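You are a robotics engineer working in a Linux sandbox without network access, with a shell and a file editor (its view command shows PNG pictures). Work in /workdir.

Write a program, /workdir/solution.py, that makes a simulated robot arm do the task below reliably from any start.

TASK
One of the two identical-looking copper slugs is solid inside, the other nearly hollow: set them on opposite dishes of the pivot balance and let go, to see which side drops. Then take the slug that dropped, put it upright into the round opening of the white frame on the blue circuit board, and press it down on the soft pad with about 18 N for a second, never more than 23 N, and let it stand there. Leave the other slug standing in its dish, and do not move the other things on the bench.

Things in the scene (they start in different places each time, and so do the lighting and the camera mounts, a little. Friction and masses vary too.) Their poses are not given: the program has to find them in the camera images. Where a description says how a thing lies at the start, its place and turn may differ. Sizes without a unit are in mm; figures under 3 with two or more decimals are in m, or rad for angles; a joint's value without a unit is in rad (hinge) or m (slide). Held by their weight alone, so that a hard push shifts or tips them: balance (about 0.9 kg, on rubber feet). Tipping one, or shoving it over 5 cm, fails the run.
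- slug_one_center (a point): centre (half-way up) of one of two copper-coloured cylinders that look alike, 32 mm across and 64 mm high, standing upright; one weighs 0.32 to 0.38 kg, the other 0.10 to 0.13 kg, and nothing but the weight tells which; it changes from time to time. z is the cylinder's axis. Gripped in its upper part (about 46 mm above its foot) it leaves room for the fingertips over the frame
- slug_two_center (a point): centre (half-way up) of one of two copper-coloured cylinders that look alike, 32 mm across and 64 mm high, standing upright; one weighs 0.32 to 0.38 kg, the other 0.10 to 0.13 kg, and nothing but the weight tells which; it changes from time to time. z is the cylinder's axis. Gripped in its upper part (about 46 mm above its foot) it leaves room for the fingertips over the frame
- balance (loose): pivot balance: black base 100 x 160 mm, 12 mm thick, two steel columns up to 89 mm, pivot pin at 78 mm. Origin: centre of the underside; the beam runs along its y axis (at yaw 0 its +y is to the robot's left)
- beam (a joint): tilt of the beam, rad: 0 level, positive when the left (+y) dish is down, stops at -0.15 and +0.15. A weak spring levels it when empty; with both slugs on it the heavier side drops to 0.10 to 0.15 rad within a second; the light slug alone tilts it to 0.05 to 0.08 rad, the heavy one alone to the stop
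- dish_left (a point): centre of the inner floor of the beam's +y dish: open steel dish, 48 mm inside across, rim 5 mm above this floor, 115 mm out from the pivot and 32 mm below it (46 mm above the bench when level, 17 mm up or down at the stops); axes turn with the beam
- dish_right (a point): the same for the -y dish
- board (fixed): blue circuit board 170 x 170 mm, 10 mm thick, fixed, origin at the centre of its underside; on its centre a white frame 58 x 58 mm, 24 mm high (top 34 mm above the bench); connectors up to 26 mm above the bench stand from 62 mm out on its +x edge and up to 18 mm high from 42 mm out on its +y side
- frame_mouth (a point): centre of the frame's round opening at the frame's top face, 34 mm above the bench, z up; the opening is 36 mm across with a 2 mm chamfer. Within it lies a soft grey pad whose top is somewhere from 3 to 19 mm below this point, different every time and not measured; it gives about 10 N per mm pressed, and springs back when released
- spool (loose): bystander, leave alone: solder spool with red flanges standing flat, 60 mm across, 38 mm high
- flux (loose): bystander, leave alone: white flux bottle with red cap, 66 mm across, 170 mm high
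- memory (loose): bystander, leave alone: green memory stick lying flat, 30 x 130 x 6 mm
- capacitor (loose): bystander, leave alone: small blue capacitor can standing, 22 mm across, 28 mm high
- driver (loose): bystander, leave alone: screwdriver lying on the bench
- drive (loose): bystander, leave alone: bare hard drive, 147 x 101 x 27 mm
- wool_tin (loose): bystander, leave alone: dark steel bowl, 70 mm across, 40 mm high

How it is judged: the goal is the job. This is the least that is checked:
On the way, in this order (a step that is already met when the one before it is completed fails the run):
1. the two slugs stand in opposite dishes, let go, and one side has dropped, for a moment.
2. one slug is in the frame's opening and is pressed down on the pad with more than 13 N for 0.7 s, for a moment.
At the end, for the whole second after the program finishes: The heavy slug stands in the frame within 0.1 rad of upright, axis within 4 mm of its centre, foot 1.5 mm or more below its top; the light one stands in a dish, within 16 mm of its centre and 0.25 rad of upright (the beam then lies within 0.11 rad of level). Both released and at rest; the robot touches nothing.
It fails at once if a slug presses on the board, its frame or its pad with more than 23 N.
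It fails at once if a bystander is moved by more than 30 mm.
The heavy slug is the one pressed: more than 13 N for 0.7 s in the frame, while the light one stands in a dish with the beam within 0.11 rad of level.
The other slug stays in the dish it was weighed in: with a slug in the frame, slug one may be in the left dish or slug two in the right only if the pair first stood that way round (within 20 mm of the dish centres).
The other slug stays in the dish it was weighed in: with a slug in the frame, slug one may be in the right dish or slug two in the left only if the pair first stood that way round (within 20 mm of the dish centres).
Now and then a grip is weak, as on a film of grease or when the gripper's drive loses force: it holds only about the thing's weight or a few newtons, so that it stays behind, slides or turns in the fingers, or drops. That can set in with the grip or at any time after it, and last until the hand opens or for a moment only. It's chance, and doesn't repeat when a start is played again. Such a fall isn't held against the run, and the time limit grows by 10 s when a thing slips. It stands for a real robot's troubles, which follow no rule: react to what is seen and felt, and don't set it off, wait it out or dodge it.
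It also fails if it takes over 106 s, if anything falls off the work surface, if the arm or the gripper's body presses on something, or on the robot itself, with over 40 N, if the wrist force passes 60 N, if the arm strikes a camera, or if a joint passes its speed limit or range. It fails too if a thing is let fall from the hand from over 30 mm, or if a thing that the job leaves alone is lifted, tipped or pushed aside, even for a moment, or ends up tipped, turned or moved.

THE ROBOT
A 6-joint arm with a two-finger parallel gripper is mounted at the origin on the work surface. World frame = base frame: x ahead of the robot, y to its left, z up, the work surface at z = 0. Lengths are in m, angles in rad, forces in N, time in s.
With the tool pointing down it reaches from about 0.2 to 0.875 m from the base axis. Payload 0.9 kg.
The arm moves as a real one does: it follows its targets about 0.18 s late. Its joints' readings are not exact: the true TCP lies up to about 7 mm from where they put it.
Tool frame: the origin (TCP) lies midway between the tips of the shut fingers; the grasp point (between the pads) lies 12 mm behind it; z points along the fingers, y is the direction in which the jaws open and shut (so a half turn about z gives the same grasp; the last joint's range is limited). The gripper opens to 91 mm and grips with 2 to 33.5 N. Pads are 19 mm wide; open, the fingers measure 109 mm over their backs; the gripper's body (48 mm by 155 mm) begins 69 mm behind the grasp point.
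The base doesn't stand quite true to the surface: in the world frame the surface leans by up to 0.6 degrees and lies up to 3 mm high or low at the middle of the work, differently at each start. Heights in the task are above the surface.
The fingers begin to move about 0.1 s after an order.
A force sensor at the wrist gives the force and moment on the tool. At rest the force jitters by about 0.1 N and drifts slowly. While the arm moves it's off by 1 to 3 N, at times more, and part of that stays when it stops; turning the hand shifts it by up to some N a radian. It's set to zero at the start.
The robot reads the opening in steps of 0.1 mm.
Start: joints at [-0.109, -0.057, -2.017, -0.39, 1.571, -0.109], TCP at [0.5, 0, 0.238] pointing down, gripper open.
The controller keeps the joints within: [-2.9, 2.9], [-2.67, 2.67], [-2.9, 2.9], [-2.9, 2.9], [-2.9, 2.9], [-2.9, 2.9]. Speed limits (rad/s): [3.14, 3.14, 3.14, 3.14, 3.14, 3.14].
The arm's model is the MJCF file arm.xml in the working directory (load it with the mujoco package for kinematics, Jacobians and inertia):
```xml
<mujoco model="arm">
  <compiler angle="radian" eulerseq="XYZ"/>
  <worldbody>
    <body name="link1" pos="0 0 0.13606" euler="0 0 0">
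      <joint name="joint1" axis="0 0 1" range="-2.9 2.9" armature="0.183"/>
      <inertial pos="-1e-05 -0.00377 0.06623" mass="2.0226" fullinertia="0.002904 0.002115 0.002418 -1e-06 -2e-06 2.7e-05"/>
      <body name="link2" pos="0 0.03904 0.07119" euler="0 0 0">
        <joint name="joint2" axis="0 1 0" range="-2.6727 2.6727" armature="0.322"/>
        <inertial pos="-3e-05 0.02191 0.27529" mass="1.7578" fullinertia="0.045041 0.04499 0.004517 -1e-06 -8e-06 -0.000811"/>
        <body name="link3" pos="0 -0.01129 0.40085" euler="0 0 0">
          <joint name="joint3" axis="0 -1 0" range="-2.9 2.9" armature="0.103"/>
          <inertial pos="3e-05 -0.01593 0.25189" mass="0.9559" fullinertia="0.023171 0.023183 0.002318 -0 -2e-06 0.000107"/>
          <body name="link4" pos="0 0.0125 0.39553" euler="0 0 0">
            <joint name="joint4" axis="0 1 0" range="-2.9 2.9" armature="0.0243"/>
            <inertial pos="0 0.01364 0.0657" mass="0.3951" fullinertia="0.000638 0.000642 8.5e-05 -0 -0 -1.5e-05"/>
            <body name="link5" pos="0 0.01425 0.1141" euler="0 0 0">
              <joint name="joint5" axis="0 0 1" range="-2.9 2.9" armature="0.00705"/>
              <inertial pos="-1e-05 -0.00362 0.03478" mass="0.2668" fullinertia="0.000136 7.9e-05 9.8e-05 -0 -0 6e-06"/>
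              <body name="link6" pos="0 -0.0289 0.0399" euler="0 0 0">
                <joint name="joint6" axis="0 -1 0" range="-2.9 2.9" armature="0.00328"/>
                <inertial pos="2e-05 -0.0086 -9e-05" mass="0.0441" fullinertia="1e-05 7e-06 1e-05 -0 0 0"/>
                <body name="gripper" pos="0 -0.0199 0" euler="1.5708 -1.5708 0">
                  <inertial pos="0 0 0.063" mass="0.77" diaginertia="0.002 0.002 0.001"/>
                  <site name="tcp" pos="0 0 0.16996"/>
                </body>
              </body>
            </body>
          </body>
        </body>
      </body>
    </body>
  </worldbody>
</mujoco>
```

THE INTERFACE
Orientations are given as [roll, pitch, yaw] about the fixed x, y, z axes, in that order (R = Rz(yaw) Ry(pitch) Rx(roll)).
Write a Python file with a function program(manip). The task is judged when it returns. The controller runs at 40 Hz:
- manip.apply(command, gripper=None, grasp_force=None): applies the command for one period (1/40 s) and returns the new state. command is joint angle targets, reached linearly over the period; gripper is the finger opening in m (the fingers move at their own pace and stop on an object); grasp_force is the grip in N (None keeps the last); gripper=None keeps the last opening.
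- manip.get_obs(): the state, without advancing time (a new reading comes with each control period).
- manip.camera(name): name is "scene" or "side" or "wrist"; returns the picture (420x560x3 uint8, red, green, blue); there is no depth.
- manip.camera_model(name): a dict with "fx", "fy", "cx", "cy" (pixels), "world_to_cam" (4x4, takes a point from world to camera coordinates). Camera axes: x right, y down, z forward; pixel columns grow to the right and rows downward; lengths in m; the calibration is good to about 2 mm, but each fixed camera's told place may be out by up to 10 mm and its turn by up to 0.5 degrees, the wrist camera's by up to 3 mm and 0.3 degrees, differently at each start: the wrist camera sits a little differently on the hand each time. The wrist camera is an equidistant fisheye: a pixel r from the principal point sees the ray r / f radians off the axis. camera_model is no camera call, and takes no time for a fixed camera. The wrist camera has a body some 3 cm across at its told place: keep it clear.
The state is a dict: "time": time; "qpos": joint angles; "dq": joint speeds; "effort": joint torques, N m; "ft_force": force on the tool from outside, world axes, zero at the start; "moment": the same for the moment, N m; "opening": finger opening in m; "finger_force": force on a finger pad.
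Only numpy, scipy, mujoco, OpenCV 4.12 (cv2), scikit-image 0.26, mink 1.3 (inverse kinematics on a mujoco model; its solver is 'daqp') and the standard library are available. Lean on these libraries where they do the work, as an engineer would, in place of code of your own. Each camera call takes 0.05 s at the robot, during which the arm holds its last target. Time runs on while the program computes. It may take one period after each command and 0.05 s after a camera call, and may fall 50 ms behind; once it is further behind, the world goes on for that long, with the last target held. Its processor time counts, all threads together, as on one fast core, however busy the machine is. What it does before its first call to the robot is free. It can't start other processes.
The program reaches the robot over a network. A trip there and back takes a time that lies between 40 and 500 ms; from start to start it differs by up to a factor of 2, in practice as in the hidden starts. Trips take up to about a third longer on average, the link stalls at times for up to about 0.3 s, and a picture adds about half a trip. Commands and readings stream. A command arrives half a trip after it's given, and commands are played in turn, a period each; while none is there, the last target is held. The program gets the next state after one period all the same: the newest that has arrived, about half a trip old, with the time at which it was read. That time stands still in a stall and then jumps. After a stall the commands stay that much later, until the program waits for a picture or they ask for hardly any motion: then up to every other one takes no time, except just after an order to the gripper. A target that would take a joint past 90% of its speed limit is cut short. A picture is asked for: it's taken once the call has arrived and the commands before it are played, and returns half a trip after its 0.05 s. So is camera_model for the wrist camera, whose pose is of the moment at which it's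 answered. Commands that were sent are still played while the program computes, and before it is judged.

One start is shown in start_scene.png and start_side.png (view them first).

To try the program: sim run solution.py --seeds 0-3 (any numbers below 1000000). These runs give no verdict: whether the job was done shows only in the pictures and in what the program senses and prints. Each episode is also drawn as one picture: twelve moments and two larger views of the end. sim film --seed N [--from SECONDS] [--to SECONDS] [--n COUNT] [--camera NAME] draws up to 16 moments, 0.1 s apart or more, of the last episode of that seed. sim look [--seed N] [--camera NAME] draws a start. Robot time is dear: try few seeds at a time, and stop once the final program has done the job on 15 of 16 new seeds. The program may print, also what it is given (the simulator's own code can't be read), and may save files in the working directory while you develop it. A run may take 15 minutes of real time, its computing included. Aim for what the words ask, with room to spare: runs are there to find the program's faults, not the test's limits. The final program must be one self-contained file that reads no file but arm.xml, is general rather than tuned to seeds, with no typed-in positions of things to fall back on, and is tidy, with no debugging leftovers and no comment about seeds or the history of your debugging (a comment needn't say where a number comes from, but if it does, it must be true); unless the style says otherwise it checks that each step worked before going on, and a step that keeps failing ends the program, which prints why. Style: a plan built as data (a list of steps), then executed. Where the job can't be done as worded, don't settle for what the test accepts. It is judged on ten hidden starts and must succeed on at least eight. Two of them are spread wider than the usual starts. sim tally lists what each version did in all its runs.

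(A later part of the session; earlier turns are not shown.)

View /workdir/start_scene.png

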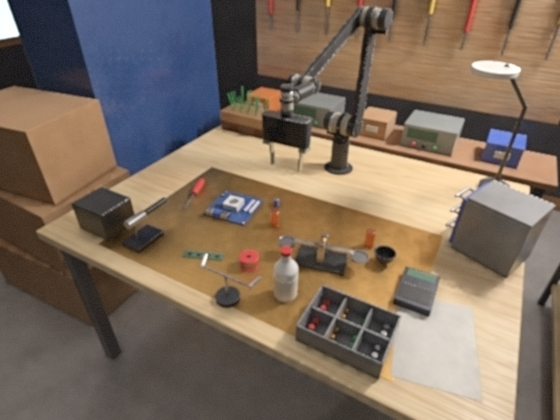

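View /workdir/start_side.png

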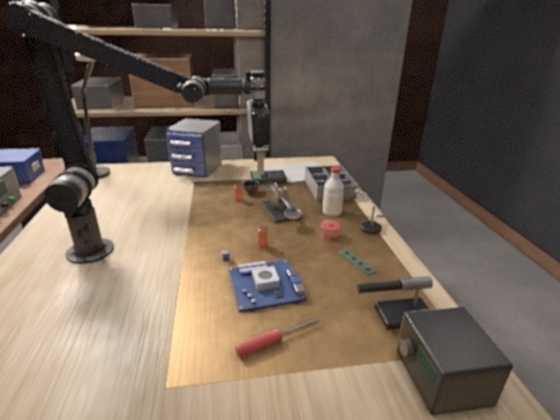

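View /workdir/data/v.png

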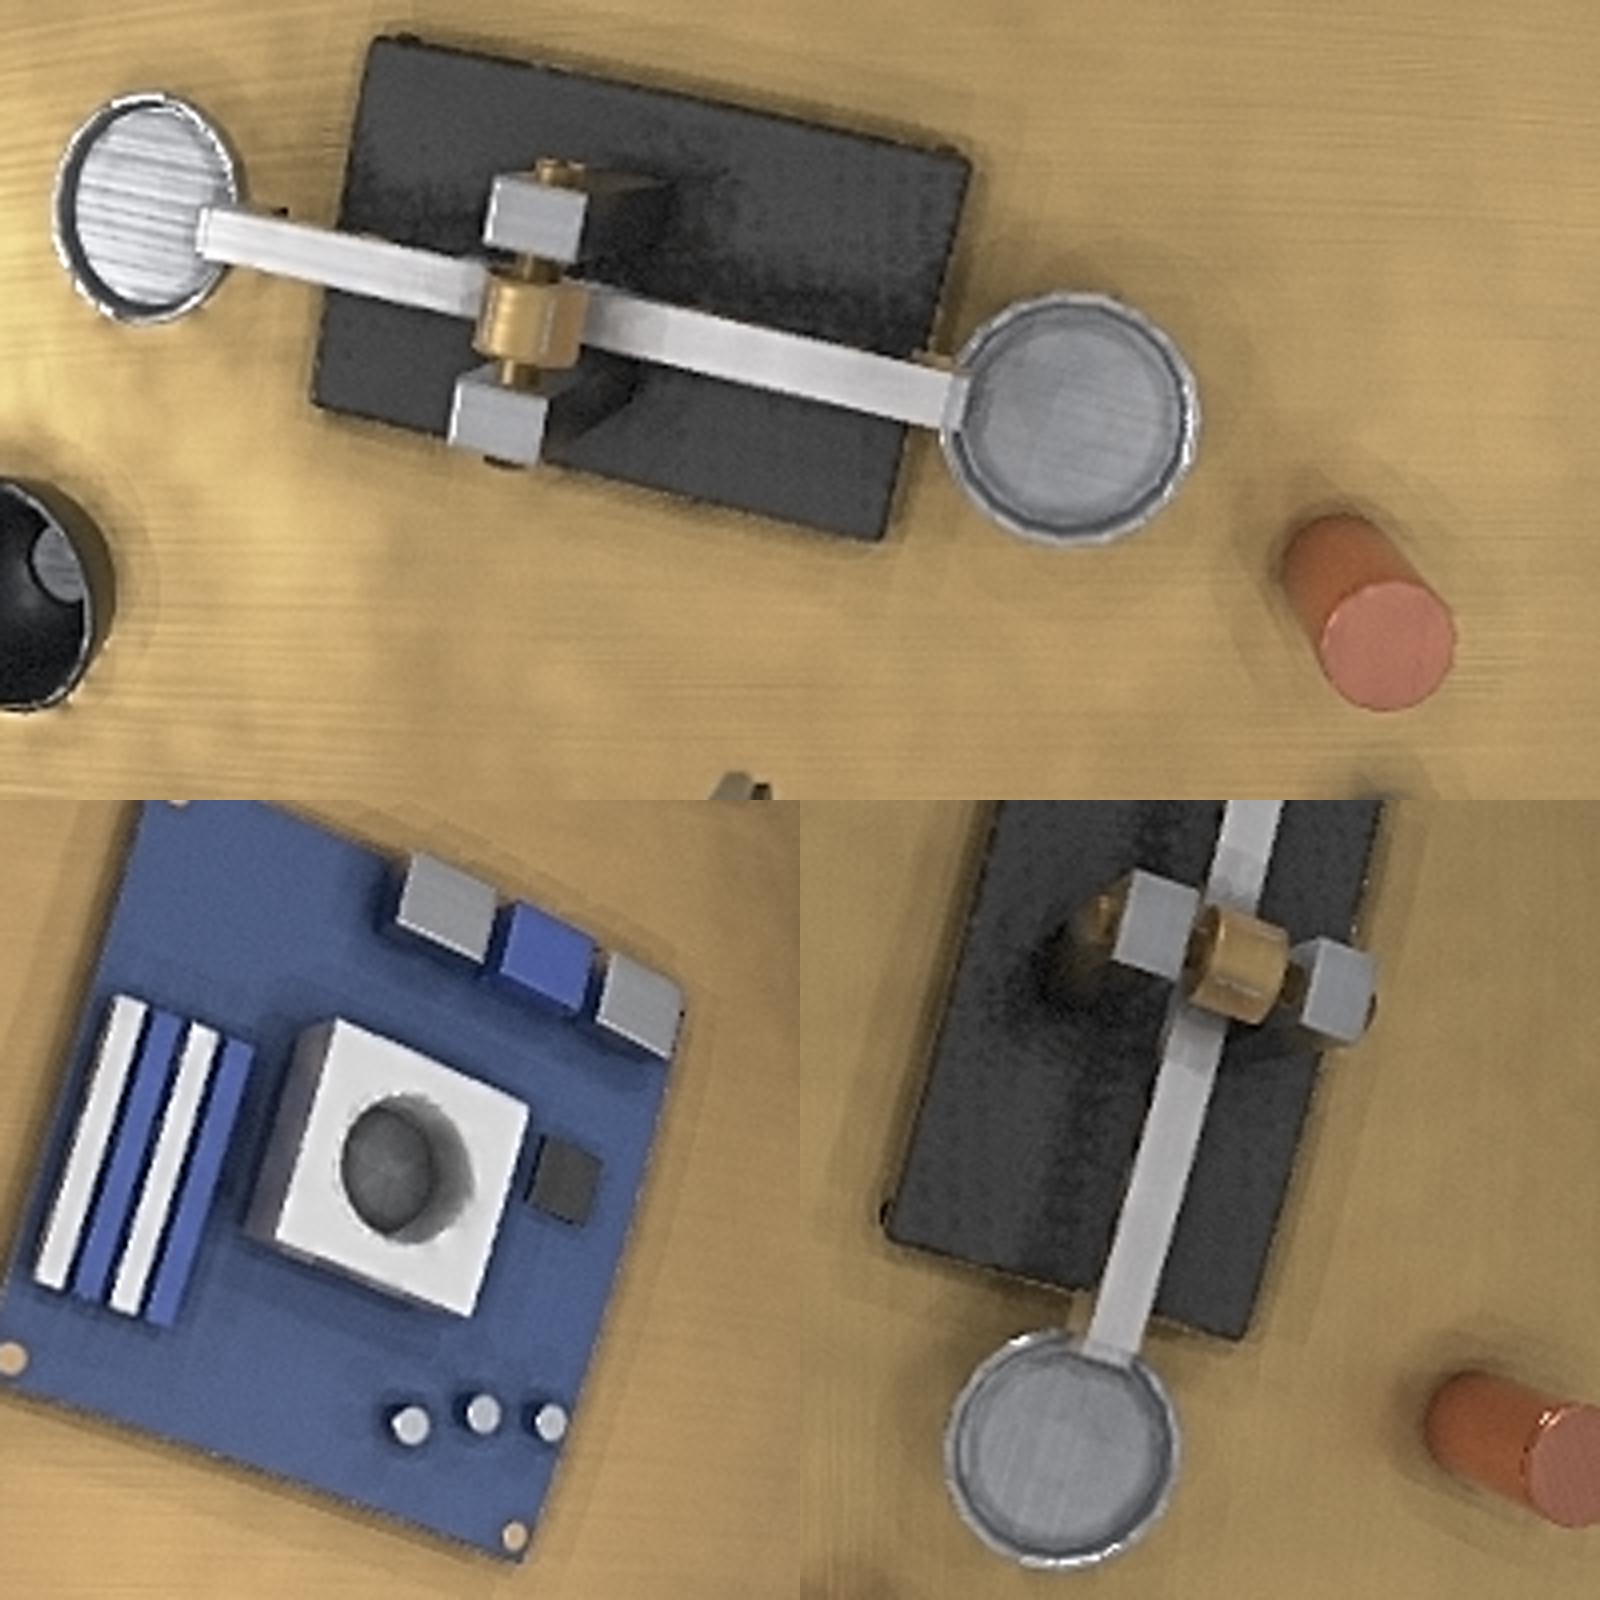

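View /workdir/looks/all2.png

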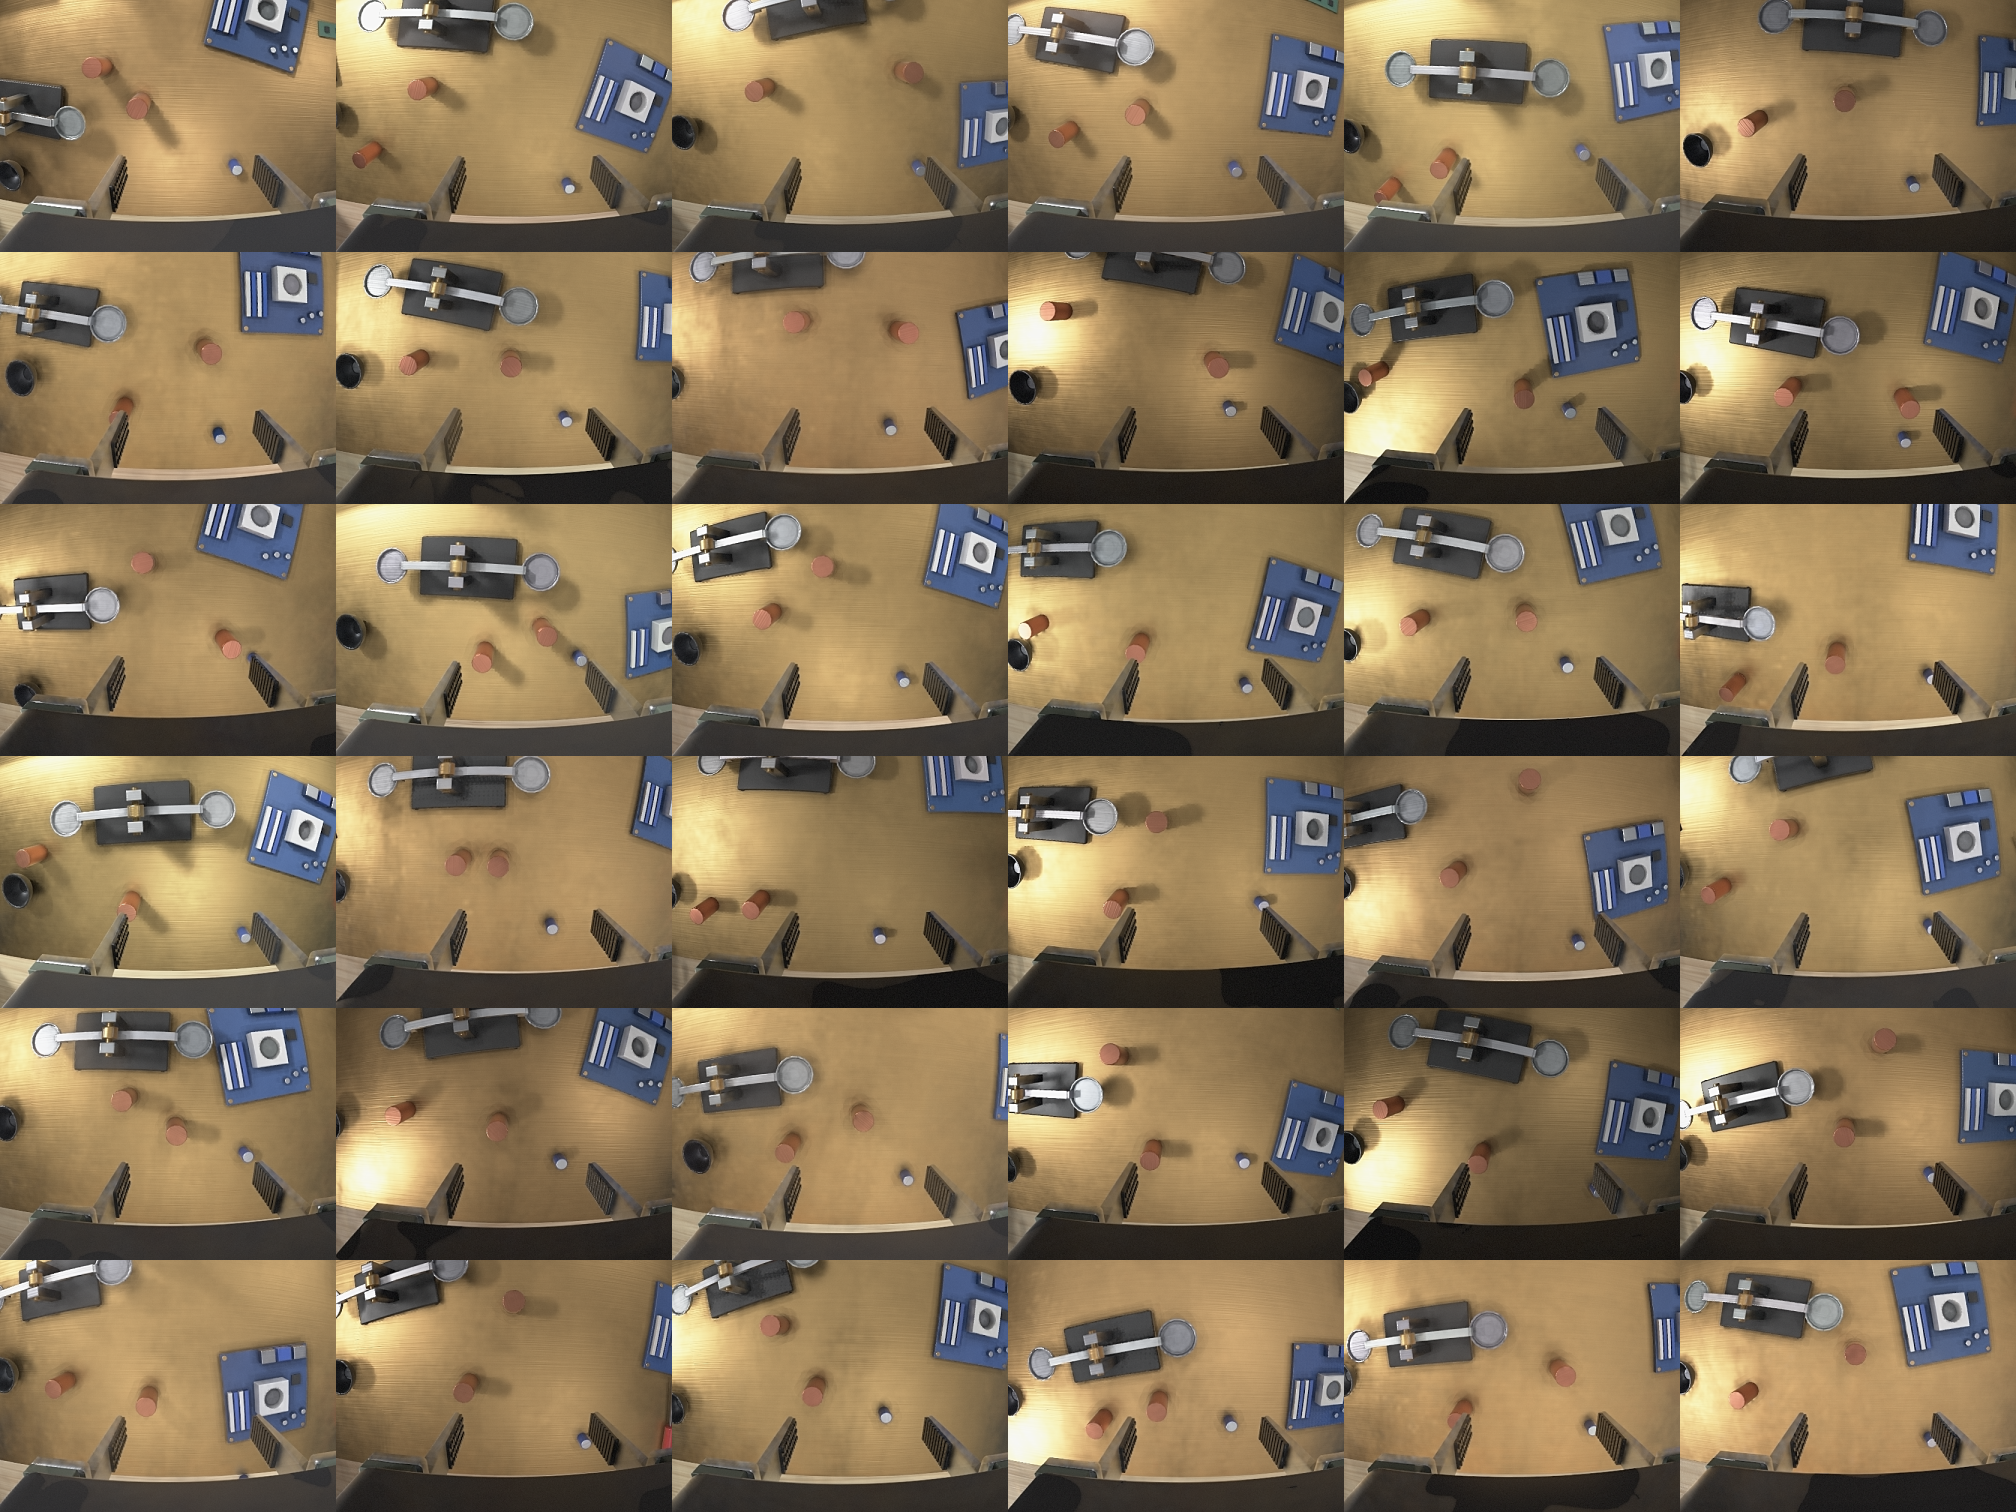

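```bash
cd /workdir; cat > dev/v2.py <<'EOF'
import cv2,numpy as np
rows=[]
for s in [1,17,27,31,34,40,21,45]:
    im=cv2.imread(f'looks/wrist_{s}.png')[:340]
    f=cv2.GaussianBlur(im.astype(np.float32),(0,0),.8); B,G,R=cv2.split(f); S=f.max(2)+15
    cop=((R-G)-(G-B))/S
    warm=(R-B)/S
    c=lambda a,lo,hi:cv2.applyColorMap(np.clip((a-lo)/(hi-lo)*255,0,255).astype(np.uint8),cv2.COLORMAP_TURBO)
    rows.append(np.hstack([im,c(cop,-.3,.4),c(warm,-.4,.8)]))
cv2.imwrite('data/v.png',cv2.resize(np.vstack(rows),None,fx=.75,fy=.75,interpolation=cv2.INTER_AREA))
EOF
python dev/v2.py
```

View /workdir/data/v.png

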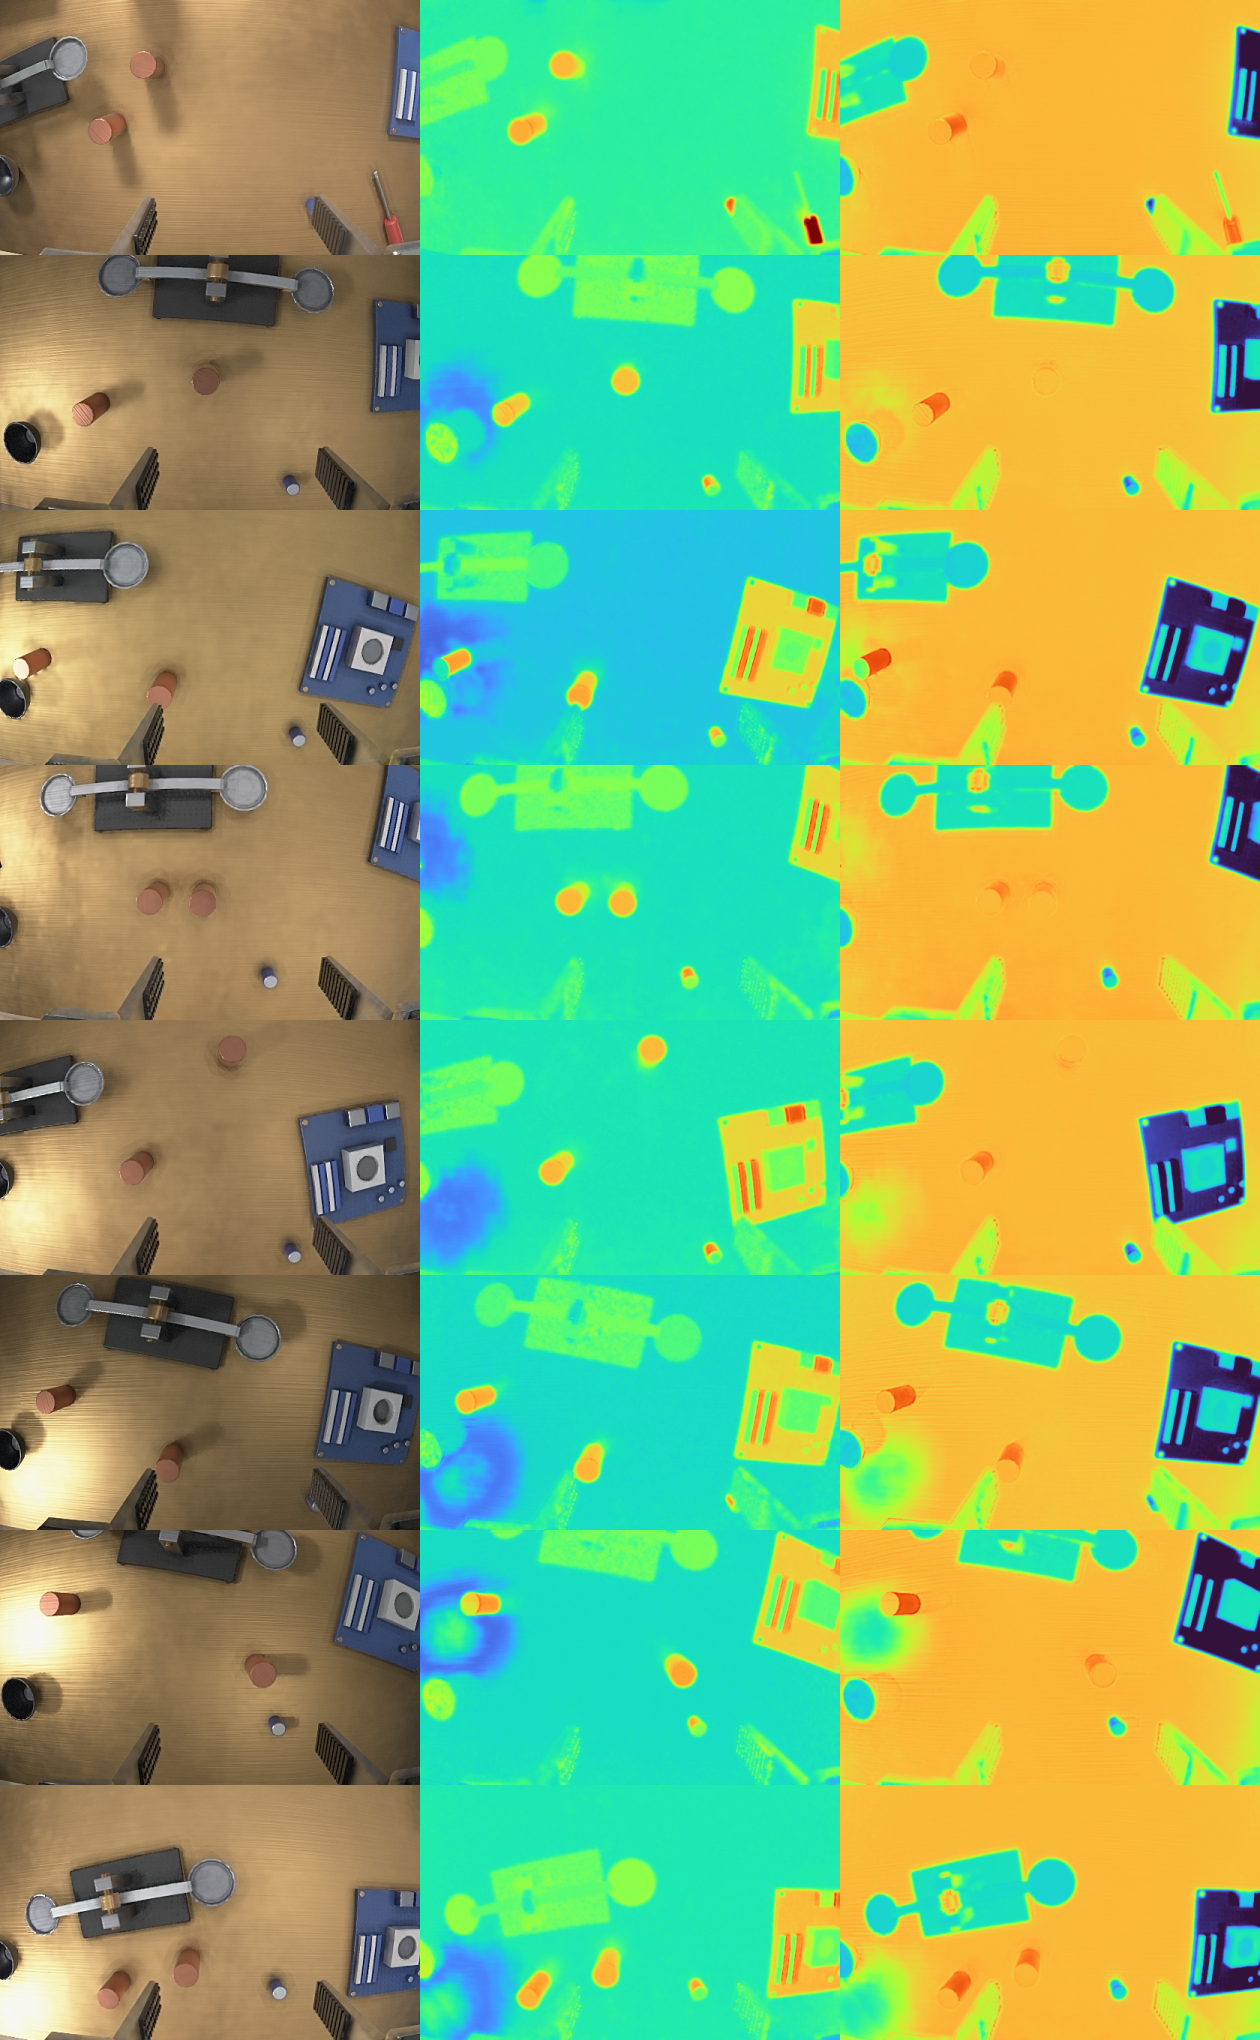

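```bash
cd /workdir; cat > dev/probe2.py <<'EOF'
import numpy as np, mujoco, pickle, time, cv2, os
from scipy.spatial.transform import Rotation as Rot
m=mujoco.MjModel.from_xml_path('arm.xml'); d=mujoco.MjData(m)
def fk(q):
    d.qpos[:]=q; mujoco.mj_kinematics(m,d); mujoco.mj_comPos(m,d)
    T=np.eye(4); T[:3,:3]=d.site_xmat[0].reshape(3,3); T[:3,3]=d.site_xpos[0]; return T
def ik(T,q):
    q=q.copy(); J=np.zeros((6,6))
    for i in range(30):
        C=fk(q); e=np.r_[T[:3,3]-C[:3,3],Rot.from_matrix(T[:3,:3]@C[:3,:3].T).as_rotvec()]
        if np.abs(e).max()<1e-7: break
        mujoco.mj_jacSite(m,d,J[:3],J[3:],0); q+=np.linalg.solve(J,e)
    return q
def mat(p):
    T=np.eye(4); T[:3,3]=p[:3]; T[:3,:3]=Rot.from_euler('xyz',[np.pi,p[4],p[3]]).as_matrix(); return T
def program(manip):
    np.set_printoptions(precision=4,suppress=True)
    o=manip.get_obs(); q=np.array(o['qpos']); T0=fk(q)
    log=[]; shots=[]
    cm=manip.camera_model('wrist')
    X=np.linalg.inv(T0)@np.linalg.inv(np.array(cm['world_to_cam'])); print('cam in tool',X[:3].ravel(),cm['fx'],cm['fy'],cm['cx'],cm['cy'])
    st={'q':q,'p':np.r_[T0[:3,3],0,0]}
    def step(q,g=None,f=None):
        o=manip.apply(q,gripper=g,grasp_force=f); log.append((q.copy(),o)); return o
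    def move(p,dur,g=None,f=None,hold=22):
        A=st['p']; p=np.array(p,float); n=int(dur*40)
        for i in range(1,n+1):
            s=i/n; s=s**3*(10-15*s+6*s*s); st['q']=ik(mat(A+(p-A)*s),st['q']); step(st['q'],g,f)
        st['p']=p
        for i in range(hold): step(st['q'])
    def shot():
        t=manip.get_obs()['time']; im=manip.camera('wrist'); o=manip.get_obs(); print('shot',t,o['time'],o['ft_force'],o['opening'],o['finger_force'])
        shots.append((im,o,cm,X)); return im,fk(o['qpos'])@X
    def plane(C,px,z):
        v=(np.array(px)-[cm['cx'],cm['cy']])/cm['fx']; r=np.linalg.norm(v); ray=C[:3,:3]@np.r_[v/r*np.sin(r),np.cos(r)]
        return C[:3,3]+ray*(z-C[2,3])/ray[2]
    def blobs(im,f):
        R,G,B=cv2.split(cv2.GaussianBlur(im.astype(np.float32),(0,0),.8)); S=np.maximum(R,B)+15
        k=cv2.morphologyEx(f((R-2*G+B)/S,(R-B)/S,(G-B)/S).astype(np.uint8),cv2.MORPH_OPEN,np.ones((5,5)))
        n,l,s,c=cv2.connectedComponentsWithStats(k); return [(s[i,4],c[i]) for i in range(1,n)]
    move([0.52,0.05,0.46,0,-0.2],1.4,0.0); im,C=shot()
    if os.path.exists('data/full'):
        cop=lambda c,w,y:(c>.08)&(w>.25)&(y>.06)
        sl=[plane(C,c,.04) for a,c in sorted(blobs(im,cop),key=lambda b:-b[0])[:2]]; print(sl)
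        bd=plane(C,max(blobs(im,lambda c,w,y:w<-.2),key=lambda b:b[0])[1],.01); print(bd)
        s=min(sl,key=lambda p:p[0])
        move([s[0],s[1],.105,0,0],1.6,0.07); im,C=shot()
        s=plane(C,max(blobs(im,cop),key=lambda b:b[0])[1],.038); print(s)
        move([s[0],s[1],.034,0,0],1.2); move(st['p'],.1,0.0,30.,hold=30); shot()
        move([s[0],s[1],.15,0,0],1.); shot()
        move([bd[0]-.071,bd[1]-.016,.10,0,0],1.6); shot()
        move([bd[0],bd[1],.082,0,0],.8); shot()
        move([s[0],s[1],.15,0,0],1.6,hold=1)
        move([s[0]+.0,s[1],.15,1.37,0],1.2); shot()
        move([s[0],s[1],.045,0,0],1.6)
        f0=log[-1][1]['ft_force'][2]; n0=len(log)
        for i in range(200):
            st['p'][2]-=.0001; st['q']=ik(mat(st['p']),st['q']); o=step(st['q'])
            if o['ft_force'][2]-f0>4: break
        for i in range(40): step(st['q'])
        for q,o in log[n0::4]: print(round(fk(q)[2,3]*1e3,2),round(fk(o['qpos'])[2,3]*1e3,2),o['ft_force'])
        move(st['p'],.1,0.07,hold=20)
    i=0
    while os.path.exists(f'data/p2_{i}.pkl'): i+=1
    pickle.dump((log,shots),open(f'data/p2_{i}.pkl','wb'))
EOF
touch data/full; sim run dev/probe2.py --seeds 0; rm data/full; for s in 17 40 ; do sim run dev/probe2.py --seeds $s; done
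python -c "
import pickle,cv2,numpy as np
ims=[s[0][...,::-1] for i in range(3) for s in pickle.load(open(f'data/p2_{i}.pkl','rb'))[1]]
cv2.imwrite('data/v.png',np.vstack([np.hstack(ims[i*3:i*3+3]) for i in range(3)]))"
```

View /workdir/data/v.png

```text
seed 0: ran (24.96 s)
  peaks (forces smoothed over 0.04 s; joint_speed as a share of its limit): {'wrist_N': 9.72, 'joint_speed': 0.64}
  printed:
    cam in tool [-0.0006 -0.9642 -0.2652  0.071   1.     -0.0006 -0.0002 -0.0161  0.
     -0.2652  0.9642 -0.149 ] 385.07245747599154 385.07245747599154 280.53358668694955 211.1613310408985
    shot 2.0 2.2 [ 0.1856  0.2914 -0.1071] 0.00045 0.0
    [array([ 0.4618, -0.0599,  0.04  ]), array([0.645 , 0.0135, 0.04  ])]
    [ 0.522  -0.3084  0.01  ]
    shot 4.3583 4.55 [ 0.0354  0.2154 -0.0071] 0.07004999999999999 0.0
    [ 0.4569 -0.06    0.038 ]
    shot 7.1583 7.3583 [ 0.2211  2.0187 -0.0539] 0.030899999999999997 29.698603938618362
    shot 8.9 9.1 [-0.3185  0.0327 -3.4082] 0.030899999999999997 29.715254659377024
    shot 11.25 11.4417 [-0.1551  0.078  -3.7511] 0.030899999999999997 29.714883507162995
    shot 12.7917 12.9917 [ 0.2035 -0.0117 -3.2243] 0.030899999999999997 29.715286853293037
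    shot 16.3667 16.6333 [-10.239   -5.3914  -3.286 ] 0.030899999999999997 29.714926504184405
    44.9 45.15 [-0.0485  0.2142 -3.1791]
    44.5 45.08 [ 0.0142  0.048  -3.2614]
    44.1 44.98 [-0.1103  0.0088 -3.3546]
    43.7 44.72 [ 0.0399 -0.0278 -3.1827]
    43.3 44.35 [-0.0649  0.1801 -3.2892]
    42.9 43.97 [-0.1539  0.1717 -3.3932]
    42.5 43.57 [-0.1773  0.1077 -3.4598]
    42.1 43.21 [-0.0726  0.1811 -3.3626]
    41.7 42.81 [ 0.1844  0.3584 -3.3308]
    41.3 42.38 [-0.0182  0.2762 -3.0573]
    40.9 41.98 [ 0.1138  0.2332 -3.2172]
    40.5 41.61 [-0.1816  0.2253 -3.1914]
    40.1 41.18 [-0.0709  0.3157 -3.231 ]
    39.7 40.82 [-0.0047  0.2821 -3.1136]
    39.3 40.41 [ 0.0455  0.2675 -3.0857]
    38.9 39.98 [-0.0635  0.344  -3.2665]
    38.5 39.58 [-0.0808  0.2173 -3.2036]
    38.1 39.22 [ 0.1736  0.0414 -3.3524]
    37.7 38.78 [ 0.271   0.1512 -3.324 ]
    37.3 38.38 [ 0.2511  0.2294 -3.5231]
    36.9 37.98 [-0.05    0.1531 -3.2449]
    36.5 37.61 [ 0.0316  0.1104 -3.3714]
    36.1 37.18 [-0.1193  0.2472 -3.3004]
    35.7 36.82 [-0.0072  0.1959 -3.1693]
    35.3 36.38 [-0.0861  0.1314 -3.0923]
    34.9 36.02 [-0.1659  0.4415 -3.218 ]
    34.5 35.62 [-0.043   0.4046 -3.0378]
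    34.1 35.18 [-0.1641  0.4907 -3.3119]
    33.7 34.81 [ 0.0887  0.3104 -3.2991]
    33.3 34.38 [-0.0694  0.32   -3.5103]
    32.9 33.99 [-0.2097  0.5504 -2.7466]
    32.5 33.95 [-1.7171  0.8669  0.3069]
    32.3 33.92 [-3.1628  1.3256  2.8073]
    32.3 33.86 [-4.4698  1.5531  5.9314]
    32.3 33.84 [-4.6013  1.6004  6.5555]
    32.3 33.81 [-5.5054  1.8806  7.4311]
    32.3 33.82 [-5.5972  1.9003  7.6081]
    32.3 33.82 [-5.7327  1.9747  7.6987]
    32.3 33.82 [-5.7537  1.9548  7.6752]
    32.3 33.82 [-5.6316  1.9458  7.6907]
    32.3 33.82 [-5.8374  1.867   7.7028]
    32.3 33.82 [-5.7941  1.981   7.6563]
seed 0 drawn, picture: /workdir/pics/film_2_0.png
1 run
seed 17: ran (3.73 s)
  peaks (forces smoothed over 0.04 s; joint_speed as a share of its limit): {'wrist_N': 0.61, 'joint_speed': 0.16}
  printed:
    cam in tool [-0.0006 -0.9642 -0.2652  0.071   1.     -0.0006 -0.0002 -0.0161  0.
     -0.2652  0.9642 -0.149 ] 385.07245747599154 385.07245747599154 280.53358668694955 211.1613310408985
    shot 2.0417 2.35 [ 0.2906  0.1517 -0.0456] 0.00045 0.0
seed 17 drawn, picture: /workdir/pics/film_3_17.png
1 run
seed 40: ran (3.58 s)
  peaks (forces smoothed over 0.04 s; joint_speed as a share of its limit): {'wrist_N': 0.75, 'joint_speed': 0.16}
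  printed:
    cam in tool [-0.0006 -0.9642 -0.2652  0.071   1.     -0.0006 -0.0002 -0.0161  0.
     -0.2652  0.9642 -0.149 ] 385.07245747599154 385.07245747599154 280.53358668694955 211.1613310408985
    shot 2.0083 2.225 [-0.1832 -0.4198  0.2602] 0.00045 0.0
seed 40 drawn, picture: /workdir/pics/film_4_40.png
1 run
```

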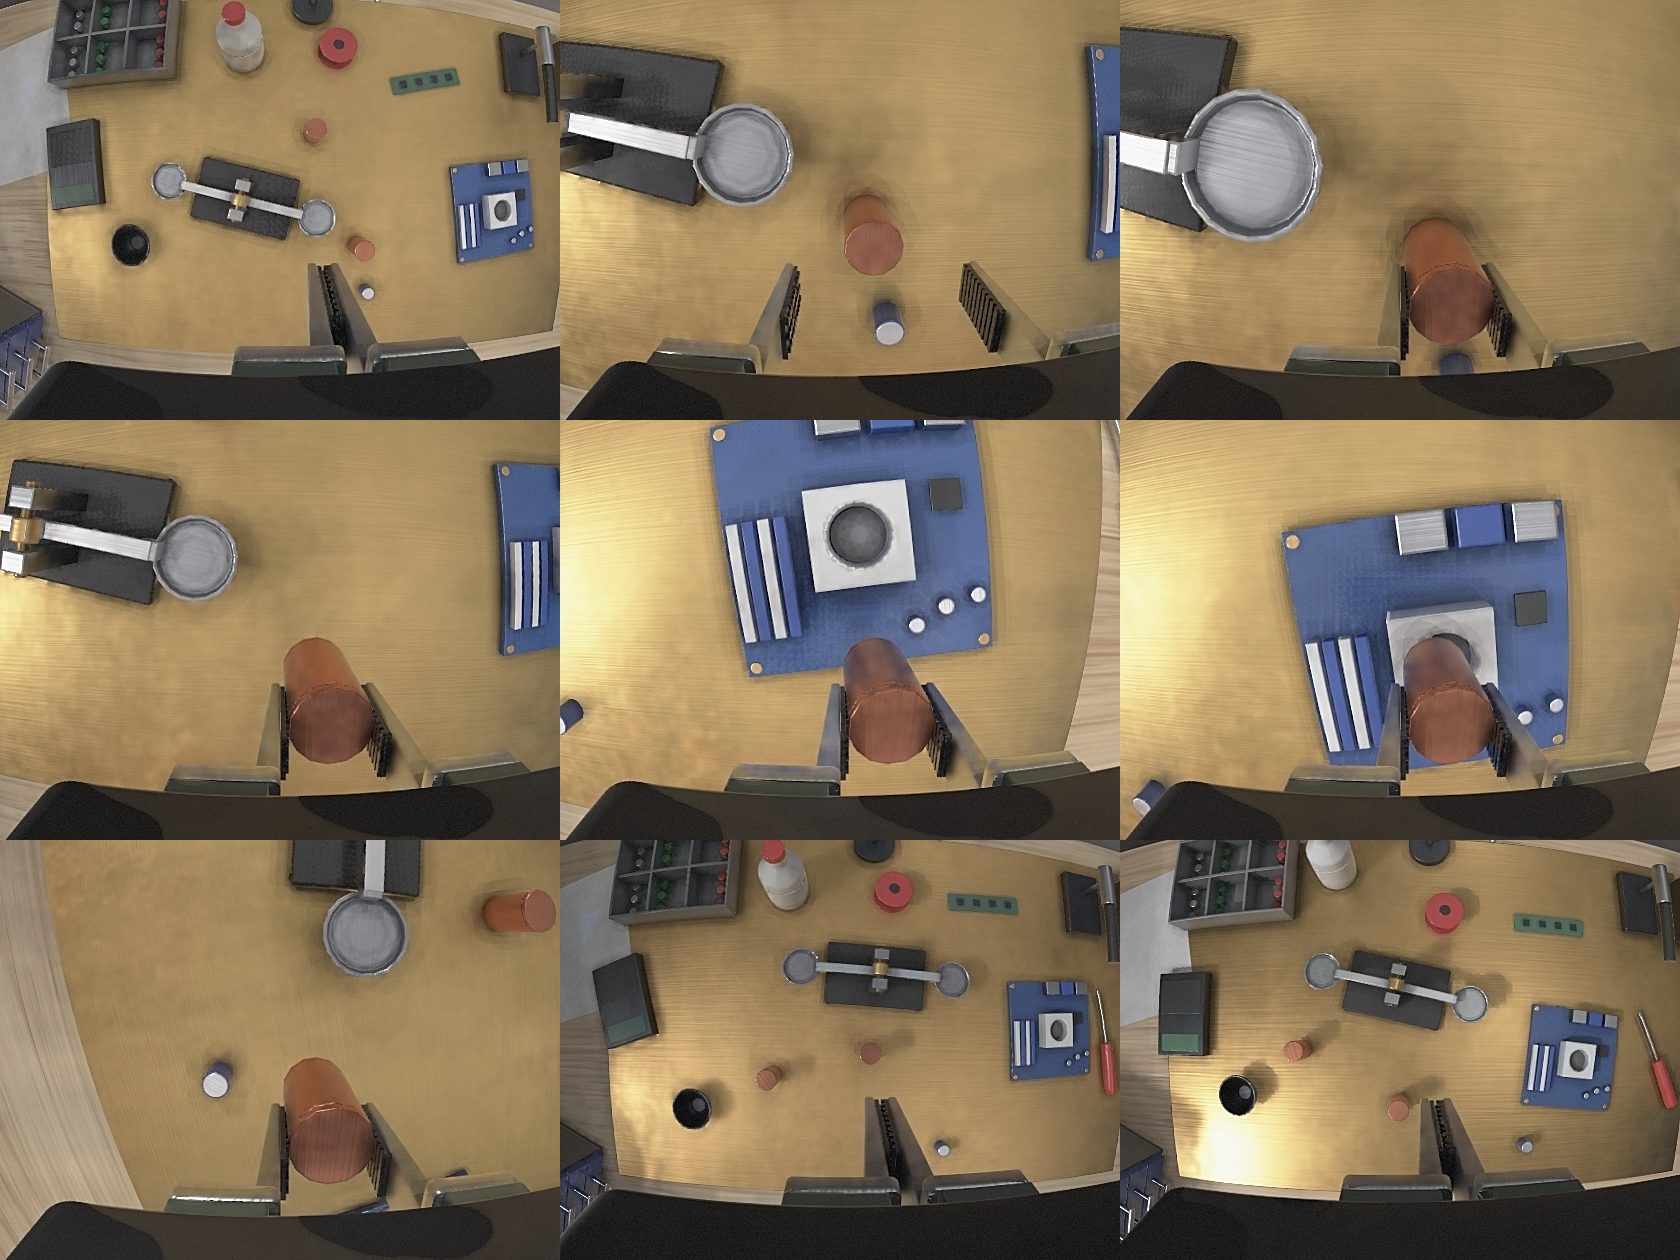

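```bash
cd /workdir; python -c "
import pickle,cv2,numpy as np,sys
sys.path.insert(0,'dev')
from probe2 import *
np.set_printoptions(precision=3,suppress=True,linewidth=150)
log,shots=pickle.load(open('data/p2_0.pkl','rb'))
z=lambda i,x,y,w,h,s:cv2.resize(shots[i][0][y:y+h,x:x+w,::-1],None,fx=s,fy=s,interpolation=cv2.INTER_CUBIC)
cv2.imwrite('data/v.png',np.vstack([np.hstack([z(1,240,170,160,180,4),z(3,240,170,160,180,4),z(5,240,170,160,180,4)]),np.hstack([z(4,220,30,160,180,4),z(2,40,70,160,180,4),z(6,290,0,160,180,4)])]))
for s in shots:
    t=s[1]['time']; q=[q for q,o in log if o['time']<t][-1]
    print((fk(s[1]['qpos'])-fk(q))[:3,3]*1e3, (s[1]['qpos']-q)*1e3, s[1]['moment'])
q,o=log[-25]; print((fk(o['qpos'])-fk(q))[:3,3]*1e3,(o['qpos']-q)*1e3,o['ft_force'],o['moment'])
fk(q);J=np.zeros((6,6));mujoco.mj_jacSite(m,d,J[:3],J[3:],0); print(J.T@np.r_[o['ft_force'],0,0,0])
"
```

View /workdir/data/v.png

```text
[-0.109  0.023  0.035] [-0.03  -0.302 -0.197  0.034  0.174  0.101] [0.013 0.112 0.007]
[0.406 1.663 0.118] [ 1.487 -0.146  0.111 -0.002  4.68  -0.256] [ 0.001  0.008 -0.001]
[ 0.012  0.36  -0.058] [ 0.361  0.072 -0.16  -0.206  0.855 -0.152] [ 0.358 -0.062  0.022]
[-0.174 -0.069 -0.238] [-0.2    0.191 -0.302  0.061 -0.082 -0.129] [0.003 0.025 0.004]
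[1.337 1.756 0.021] [ 2.349 -0.09  -0.061  0.023  4.128 -0.002] [0.006 0.025 0.006]
[-0.149 -0.215  0.038] [-0.097 -0.083 -0.046 -0.052 -0.931 -0.145] [-0.003  0.013 -0.003]
[ 0.002 -0.088  0.03 ] [ 0.016 -0.016  0.041 -0.021 -0.421 -0.012] [-0.204  0.346  0.098]
[1.096 0.15  1.517] [ 0.078 -2.451  0.738 -0.865  1.735  0.004] [-5.735  1.921  7.691] [0.284 1.115 0.002]
[ 0.533 -2.464 -0.684  0.135  0.098 -0.   ]
```

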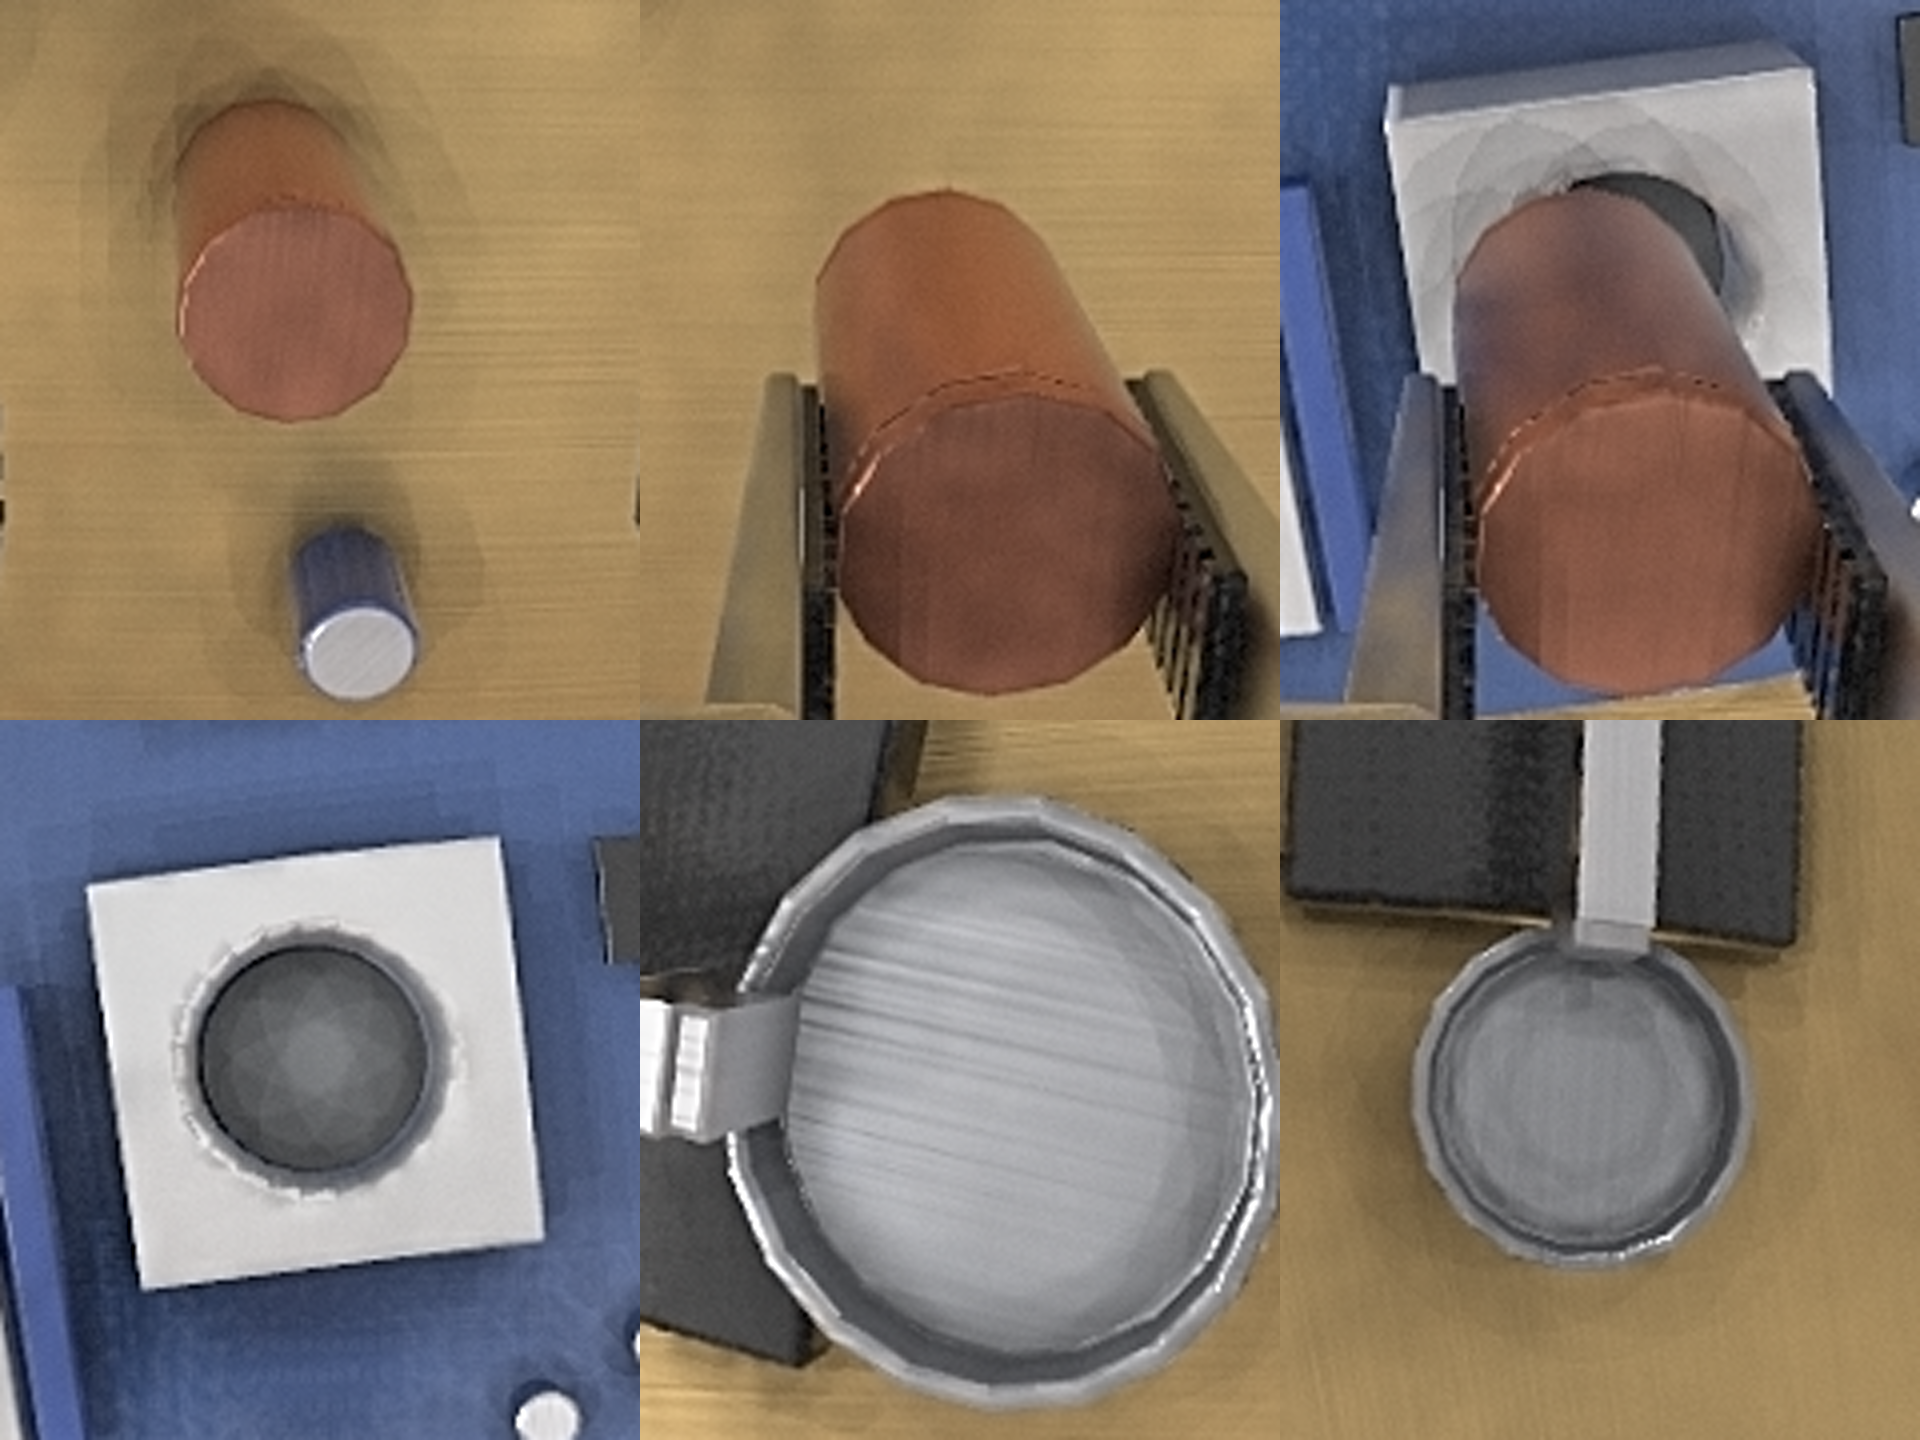

